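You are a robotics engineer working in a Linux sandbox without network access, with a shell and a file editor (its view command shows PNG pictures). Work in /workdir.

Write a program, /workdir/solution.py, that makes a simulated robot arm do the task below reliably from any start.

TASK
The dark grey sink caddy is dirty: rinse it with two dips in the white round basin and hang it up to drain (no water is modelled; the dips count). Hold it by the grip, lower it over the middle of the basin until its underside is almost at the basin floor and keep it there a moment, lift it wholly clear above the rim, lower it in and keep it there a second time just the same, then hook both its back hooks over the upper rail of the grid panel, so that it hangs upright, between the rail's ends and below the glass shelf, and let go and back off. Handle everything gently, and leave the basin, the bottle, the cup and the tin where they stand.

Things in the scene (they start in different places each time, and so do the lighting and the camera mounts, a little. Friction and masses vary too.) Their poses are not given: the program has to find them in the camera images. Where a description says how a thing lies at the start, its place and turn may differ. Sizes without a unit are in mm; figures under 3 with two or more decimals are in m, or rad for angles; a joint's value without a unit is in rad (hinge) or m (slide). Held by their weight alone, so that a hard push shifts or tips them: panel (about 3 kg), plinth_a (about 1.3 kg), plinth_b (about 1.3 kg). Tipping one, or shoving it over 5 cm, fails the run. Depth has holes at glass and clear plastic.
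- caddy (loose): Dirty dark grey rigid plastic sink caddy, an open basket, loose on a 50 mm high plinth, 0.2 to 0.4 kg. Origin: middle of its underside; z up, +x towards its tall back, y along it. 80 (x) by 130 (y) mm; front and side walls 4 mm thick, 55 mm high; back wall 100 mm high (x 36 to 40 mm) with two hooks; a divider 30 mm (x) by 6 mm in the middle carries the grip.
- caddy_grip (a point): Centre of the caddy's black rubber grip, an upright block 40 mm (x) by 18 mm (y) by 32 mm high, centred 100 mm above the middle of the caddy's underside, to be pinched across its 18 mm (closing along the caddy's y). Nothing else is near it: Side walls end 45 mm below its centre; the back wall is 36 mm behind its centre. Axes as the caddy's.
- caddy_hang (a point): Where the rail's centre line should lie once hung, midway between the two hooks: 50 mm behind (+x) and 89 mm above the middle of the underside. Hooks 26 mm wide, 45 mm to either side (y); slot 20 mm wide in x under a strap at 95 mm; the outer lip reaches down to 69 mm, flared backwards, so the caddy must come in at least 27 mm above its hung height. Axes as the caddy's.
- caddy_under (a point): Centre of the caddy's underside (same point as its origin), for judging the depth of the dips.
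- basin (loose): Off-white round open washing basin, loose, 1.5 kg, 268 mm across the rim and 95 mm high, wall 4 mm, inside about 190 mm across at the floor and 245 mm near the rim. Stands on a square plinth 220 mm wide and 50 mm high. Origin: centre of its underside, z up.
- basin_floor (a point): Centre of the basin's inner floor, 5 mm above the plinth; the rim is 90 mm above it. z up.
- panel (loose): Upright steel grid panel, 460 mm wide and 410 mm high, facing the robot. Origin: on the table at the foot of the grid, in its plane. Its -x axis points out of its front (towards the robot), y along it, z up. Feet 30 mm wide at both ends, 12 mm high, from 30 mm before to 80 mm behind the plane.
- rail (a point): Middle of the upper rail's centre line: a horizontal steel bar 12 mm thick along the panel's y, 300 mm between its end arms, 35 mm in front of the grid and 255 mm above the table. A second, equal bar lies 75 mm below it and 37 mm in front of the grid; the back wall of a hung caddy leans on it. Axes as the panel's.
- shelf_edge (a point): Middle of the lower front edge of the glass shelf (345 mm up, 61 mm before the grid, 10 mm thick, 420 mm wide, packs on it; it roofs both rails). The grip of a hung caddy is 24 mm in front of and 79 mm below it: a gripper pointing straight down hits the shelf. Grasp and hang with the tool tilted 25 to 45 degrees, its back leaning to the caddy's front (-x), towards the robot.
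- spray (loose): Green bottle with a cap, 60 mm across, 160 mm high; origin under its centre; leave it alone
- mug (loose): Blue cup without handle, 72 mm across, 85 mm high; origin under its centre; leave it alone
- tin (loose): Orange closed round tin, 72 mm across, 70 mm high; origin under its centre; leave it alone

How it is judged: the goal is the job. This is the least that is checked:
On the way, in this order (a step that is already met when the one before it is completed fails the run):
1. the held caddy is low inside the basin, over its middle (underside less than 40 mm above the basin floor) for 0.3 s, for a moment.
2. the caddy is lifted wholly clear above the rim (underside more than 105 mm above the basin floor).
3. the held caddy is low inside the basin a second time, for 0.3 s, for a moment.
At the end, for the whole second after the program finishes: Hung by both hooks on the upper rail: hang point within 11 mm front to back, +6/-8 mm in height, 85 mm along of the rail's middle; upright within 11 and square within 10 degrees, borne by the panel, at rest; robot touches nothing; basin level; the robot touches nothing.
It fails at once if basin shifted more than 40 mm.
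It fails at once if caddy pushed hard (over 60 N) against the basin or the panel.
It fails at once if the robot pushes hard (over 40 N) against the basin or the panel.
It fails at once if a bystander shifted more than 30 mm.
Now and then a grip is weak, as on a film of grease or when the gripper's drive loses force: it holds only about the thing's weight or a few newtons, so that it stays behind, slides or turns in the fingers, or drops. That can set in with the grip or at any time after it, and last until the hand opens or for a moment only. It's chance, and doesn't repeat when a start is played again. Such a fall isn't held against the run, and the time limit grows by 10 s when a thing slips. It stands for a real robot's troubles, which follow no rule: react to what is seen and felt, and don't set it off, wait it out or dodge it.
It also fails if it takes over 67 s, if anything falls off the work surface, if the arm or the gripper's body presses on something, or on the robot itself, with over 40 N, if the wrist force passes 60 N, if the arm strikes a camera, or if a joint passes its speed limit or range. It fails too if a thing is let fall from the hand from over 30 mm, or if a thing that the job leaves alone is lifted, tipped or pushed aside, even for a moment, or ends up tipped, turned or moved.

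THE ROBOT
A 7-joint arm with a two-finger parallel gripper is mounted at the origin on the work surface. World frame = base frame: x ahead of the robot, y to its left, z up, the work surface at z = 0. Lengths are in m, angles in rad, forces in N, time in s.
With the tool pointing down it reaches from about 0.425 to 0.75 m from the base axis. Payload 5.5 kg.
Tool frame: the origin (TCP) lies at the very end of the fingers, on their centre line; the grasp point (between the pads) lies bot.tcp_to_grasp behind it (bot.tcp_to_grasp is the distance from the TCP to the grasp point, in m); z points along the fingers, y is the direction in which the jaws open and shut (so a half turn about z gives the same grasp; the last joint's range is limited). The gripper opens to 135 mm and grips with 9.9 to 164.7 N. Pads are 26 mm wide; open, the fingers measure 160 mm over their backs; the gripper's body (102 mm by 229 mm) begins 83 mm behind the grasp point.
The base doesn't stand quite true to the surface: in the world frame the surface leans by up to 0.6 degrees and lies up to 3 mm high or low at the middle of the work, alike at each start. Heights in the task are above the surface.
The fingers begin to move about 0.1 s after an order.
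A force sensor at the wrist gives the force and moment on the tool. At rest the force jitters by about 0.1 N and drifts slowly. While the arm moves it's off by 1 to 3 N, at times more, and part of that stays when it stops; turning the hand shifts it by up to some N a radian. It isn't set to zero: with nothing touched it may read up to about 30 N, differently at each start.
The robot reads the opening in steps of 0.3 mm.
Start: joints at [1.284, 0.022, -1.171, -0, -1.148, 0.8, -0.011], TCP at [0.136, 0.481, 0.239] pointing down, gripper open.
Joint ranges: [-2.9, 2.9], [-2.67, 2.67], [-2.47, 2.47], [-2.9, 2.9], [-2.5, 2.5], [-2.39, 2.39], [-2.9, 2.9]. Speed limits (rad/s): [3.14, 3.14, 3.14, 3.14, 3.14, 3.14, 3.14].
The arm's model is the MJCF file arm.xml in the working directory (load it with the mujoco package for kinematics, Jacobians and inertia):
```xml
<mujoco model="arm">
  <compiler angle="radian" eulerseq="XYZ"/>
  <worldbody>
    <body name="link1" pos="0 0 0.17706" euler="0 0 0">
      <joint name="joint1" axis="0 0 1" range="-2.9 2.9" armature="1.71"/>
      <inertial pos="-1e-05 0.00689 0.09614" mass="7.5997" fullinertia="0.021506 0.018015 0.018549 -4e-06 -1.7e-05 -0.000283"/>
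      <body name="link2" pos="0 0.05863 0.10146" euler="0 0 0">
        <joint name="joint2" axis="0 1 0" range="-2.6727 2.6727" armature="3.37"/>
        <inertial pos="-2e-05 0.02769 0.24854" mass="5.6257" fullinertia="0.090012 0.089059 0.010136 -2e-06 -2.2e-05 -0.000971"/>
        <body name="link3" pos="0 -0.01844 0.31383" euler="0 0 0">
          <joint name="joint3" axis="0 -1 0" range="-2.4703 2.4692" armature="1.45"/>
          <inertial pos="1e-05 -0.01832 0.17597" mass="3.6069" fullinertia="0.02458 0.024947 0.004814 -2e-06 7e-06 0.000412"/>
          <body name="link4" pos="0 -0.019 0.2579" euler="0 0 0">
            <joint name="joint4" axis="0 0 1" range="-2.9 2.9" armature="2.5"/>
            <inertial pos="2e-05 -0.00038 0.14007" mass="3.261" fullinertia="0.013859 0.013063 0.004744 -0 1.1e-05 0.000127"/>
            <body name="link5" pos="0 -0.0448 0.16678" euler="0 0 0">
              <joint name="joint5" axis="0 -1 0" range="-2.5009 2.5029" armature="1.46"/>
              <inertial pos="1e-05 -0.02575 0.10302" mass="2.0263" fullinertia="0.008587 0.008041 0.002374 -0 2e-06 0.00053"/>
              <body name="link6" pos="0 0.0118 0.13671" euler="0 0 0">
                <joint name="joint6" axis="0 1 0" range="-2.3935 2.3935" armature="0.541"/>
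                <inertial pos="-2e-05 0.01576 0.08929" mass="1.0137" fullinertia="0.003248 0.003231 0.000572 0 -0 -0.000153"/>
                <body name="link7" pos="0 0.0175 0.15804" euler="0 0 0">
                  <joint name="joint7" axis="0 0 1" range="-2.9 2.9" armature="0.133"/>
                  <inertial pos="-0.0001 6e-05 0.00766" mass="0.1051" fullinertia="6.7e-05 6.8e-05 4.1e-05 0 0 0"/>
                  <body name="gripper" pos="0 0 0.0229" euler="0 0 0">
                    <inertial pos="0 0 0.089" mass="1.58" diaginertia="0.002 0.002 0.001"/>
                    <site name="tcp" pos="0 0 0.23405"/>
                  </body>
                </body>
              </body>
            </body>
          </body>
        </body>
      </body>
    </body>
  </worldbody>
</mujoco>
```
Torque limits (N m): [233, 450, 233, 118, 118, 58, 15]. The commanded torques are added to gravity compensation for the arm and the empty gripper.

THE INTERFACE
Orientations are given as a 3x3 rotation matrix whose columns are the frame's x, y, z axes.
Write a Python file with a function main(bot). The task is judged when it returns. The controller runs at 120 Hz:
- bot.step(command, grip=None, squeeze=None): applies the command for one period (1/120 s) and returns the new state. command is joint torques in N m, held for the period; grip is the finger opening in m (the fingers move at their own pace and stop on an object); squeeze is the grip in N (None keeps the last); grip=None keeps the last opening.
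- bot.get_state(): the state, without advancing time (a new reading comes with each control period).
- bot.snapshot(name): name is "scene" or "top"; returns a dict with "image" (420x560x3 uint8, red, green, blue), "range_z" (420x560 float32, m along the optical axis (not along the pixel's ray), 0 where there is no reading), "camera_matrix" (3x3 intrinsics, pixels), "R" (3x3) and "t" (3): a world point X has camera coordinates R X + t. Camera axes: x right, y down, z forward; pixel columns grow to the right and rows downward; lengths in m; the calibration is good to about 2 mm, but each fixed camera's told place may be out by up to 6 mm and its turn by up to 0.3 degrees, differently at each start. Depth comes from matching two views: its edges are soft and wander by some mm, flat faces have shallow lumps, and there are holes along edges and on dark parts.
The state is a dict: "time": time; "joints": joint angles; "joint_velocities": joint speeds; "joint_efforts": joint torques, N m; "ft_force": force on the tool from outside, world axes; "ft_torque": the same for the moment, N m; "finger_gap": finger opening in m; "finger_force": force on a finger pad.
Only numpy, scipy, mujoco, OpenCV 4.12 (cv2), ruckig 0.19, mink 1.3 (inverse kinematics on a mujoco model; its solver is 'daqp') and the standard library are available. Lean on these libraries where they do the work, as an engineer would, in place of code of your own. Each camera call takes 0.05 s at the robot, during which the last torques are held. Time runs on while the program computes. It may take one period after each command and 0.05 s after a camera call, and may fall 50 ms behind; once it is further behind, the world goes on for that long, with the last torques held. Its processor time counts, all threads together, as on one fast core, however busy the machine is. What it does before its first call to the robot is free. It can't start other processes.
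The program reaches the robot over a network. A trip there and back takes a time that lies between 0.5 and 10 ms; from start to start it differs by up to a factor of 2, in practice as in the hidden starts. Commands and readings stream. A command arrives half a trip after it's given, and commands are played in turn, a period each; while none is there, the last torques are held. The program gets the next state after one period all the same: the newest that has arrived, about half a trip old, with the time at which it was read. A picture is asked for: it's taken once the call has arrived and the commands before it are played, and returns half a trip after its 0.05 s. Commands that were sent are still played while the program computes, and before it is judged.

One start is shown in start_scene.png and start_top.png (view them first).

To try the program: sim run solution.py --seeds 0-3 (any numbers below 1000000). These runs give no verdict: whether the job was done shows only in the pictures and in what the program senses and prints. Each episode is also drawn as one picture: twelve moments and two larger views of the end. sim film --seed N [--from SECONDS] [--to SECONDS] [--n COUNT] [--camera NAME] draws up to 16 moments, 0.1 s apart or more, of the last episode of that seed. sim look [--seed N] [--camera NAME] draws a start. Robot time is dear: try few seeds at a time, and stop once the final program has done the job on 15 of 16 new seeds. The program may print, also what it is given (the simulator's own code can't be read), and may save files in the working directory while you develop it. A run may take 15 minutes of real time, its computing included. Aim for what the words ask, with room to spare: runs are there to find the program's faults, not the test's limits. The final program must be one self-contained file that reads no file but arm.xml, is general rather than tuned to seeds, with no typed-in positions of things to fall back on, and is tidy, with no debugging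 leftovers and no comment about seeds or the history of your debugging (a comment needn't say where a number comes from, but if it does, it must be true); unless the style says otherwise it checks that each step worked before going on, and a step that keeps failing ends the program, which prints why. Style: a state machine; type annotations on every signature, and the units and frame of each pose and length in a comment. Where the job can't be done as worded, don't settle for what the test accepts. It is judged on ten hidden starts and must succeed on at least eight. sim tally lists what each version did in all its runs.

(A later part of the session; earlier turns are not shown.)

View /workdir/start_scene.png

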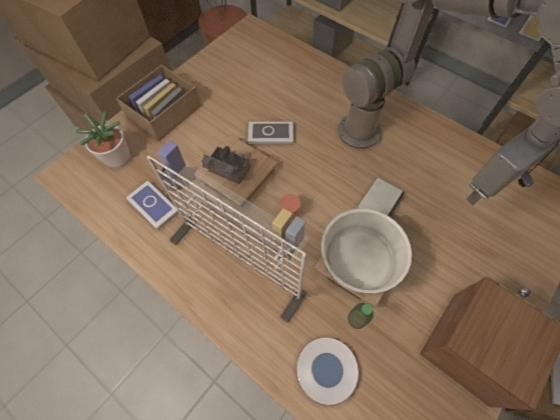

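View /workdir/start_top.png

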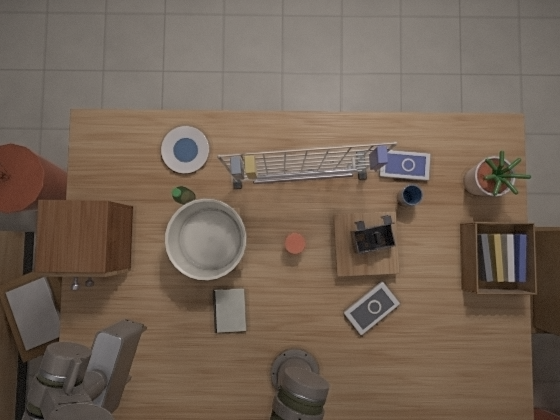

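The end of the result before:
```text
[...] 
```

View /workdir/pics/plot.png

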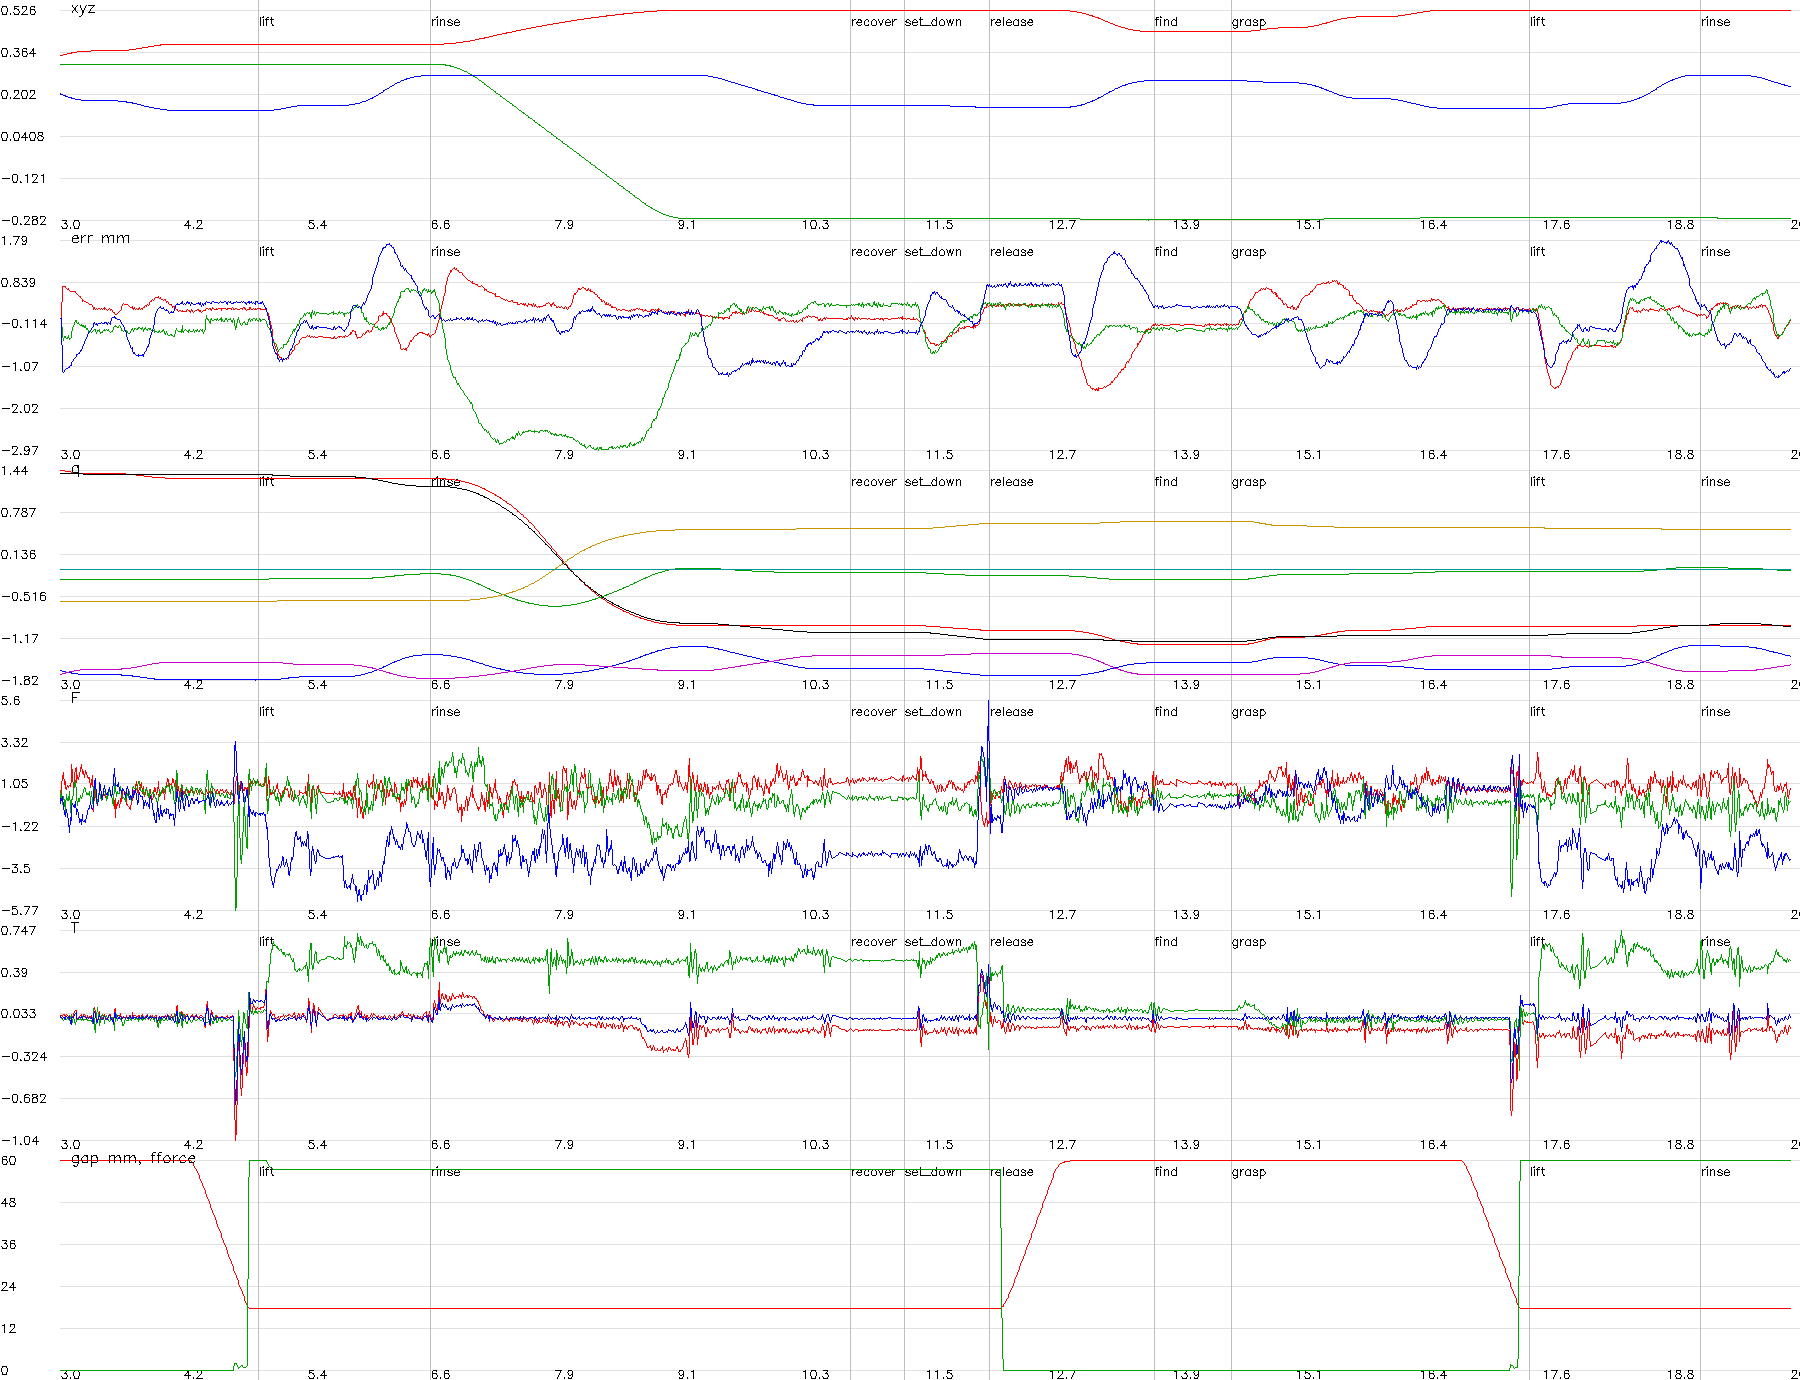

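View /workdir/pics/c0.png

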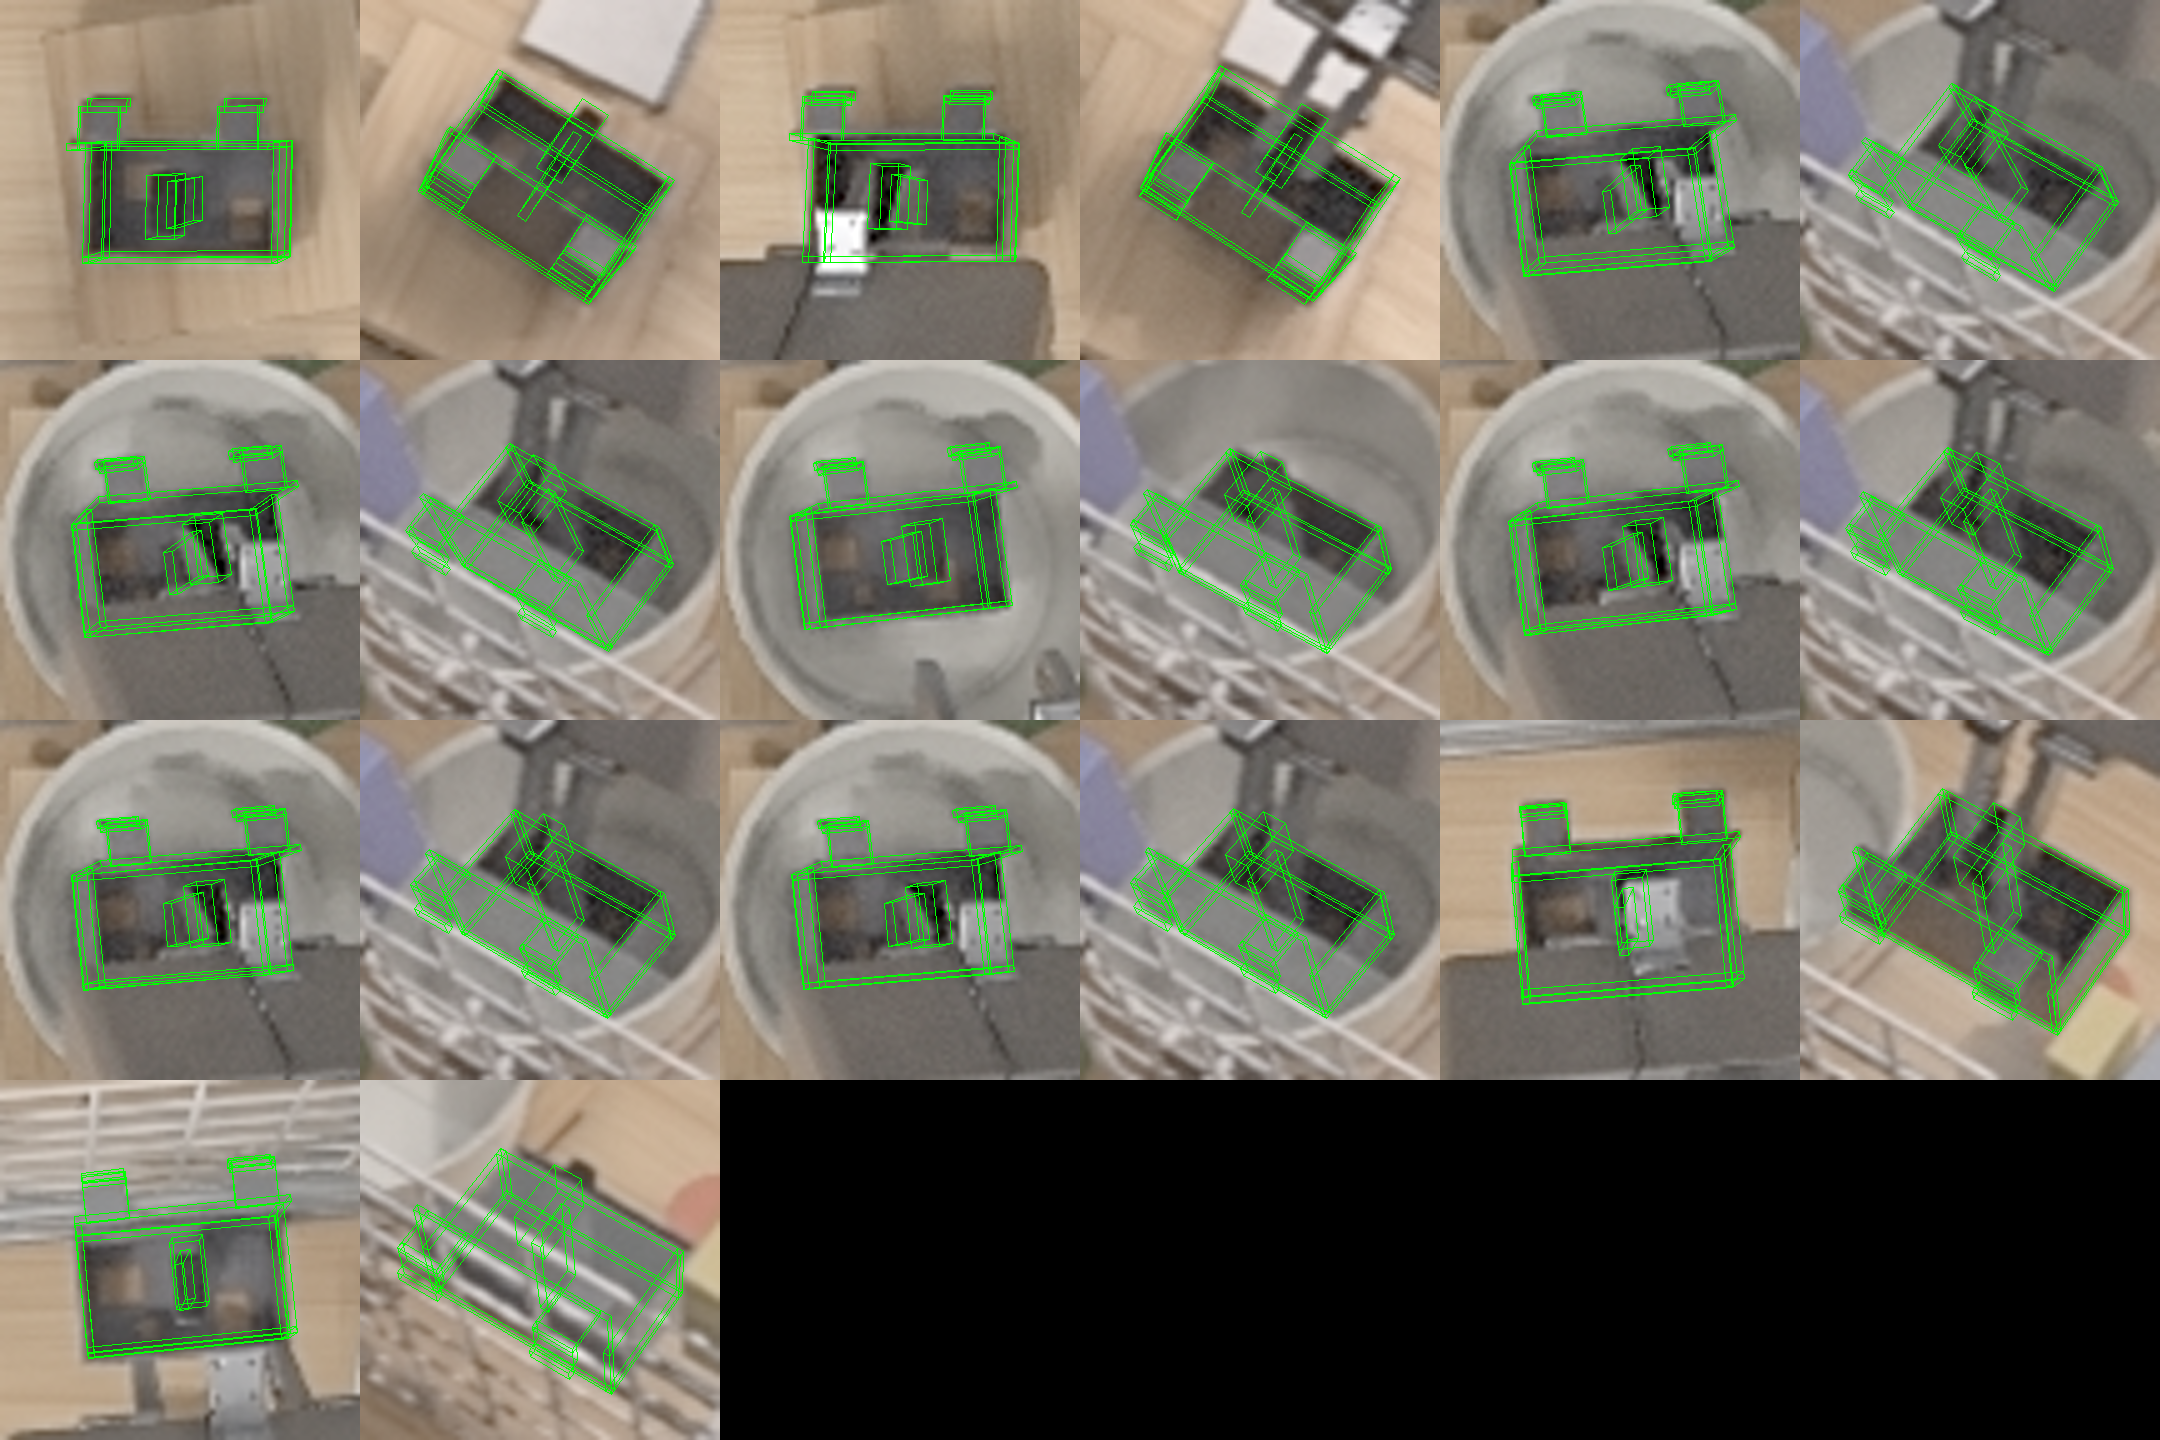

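```bash
cd /workdir; python - <<'E'
import pickle as p,io,numpy as np
u=p._Unpickler(io.BytesIO(open('data/r4896996966.pkl','rb').read()))
try: u.load()
except Exception as e: pass
K=[x for s in u.metastack+[u.stack] for x in s if isinstance(x,tuple) and len(x)==5 and isinstance(x[0],str)]
L,M,_=p.load(open('data/r3.pkl','rb'));print([k[0] for k in K])
p.dump((L,M,K),open('data/r3.pkl','wb'))
for f in('r3','r4886956531','r4873472919','r4874994267'):
    L=p.load(open(f'data/{f}.pkl','rb'))[0];print(f)
    k=np.where((abs(np.diff(L[:,22]))>.3)&(L[1:,22]>10))[0]
    print([(round(L[i+1,0],2),round(L[i+1,22],1)) for i in k].__repr__().replace('np.float64',''))
E
python plot.py data/r3.pkl 15 36
```

View /workdir/pics/plot.png

View /workdir/pics/c0.png

```text
['loc', 'held', 'held', 'loc', 'held', 'held', 'held', 'held', 'held', 'loc', 'loc']
r3
[((4.9), (50.9)), ((4.91), (60.1)), ((7.34), (44.9)), ((7.35), (36.3)), ((7.36), (31.4)), ((7.37), (28.3)), ((7.38), (26.3)), ((7.38), (25.0)), ((7.39), (24.1)), ((7.4), (23.5)), ((7.41), (23.1)), ((7.43), (60.2)), ((11.76), (24.9)), ((16.98), (51.1)), ((16.99), (60.1)), ((17.19), (50.7)), ((17.2), (45.1)), ((17.21), (41.6)), ((17.22), (39.3)), ((17.23), (37.7)), ((17.23), (36.7)), ((17.24), (36.0)), ((17.25), (35.5)), ((17.26), (35.1)), ((29.41), (60.2)), ((34.31), (25.0))]
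r4886956531
[((4.85), (50.3)), ((4.86), (60.0)), ((5.04), (59.2)), ((5.05), (58.6)), ((5.06), (58.2)), ((12.25), (24.0)), ((17.34), (48.2)), ((17.35), (59.8)), ((32.87), (25.5))]
r4873472919
[((5.82), (49.5)), ((5.82), (60.1)), ((23.97), (24.9))]
r4874994267
[((5.52), (45.0)), ((5.53), (60.1)), ((23.76), (25.7))]
```

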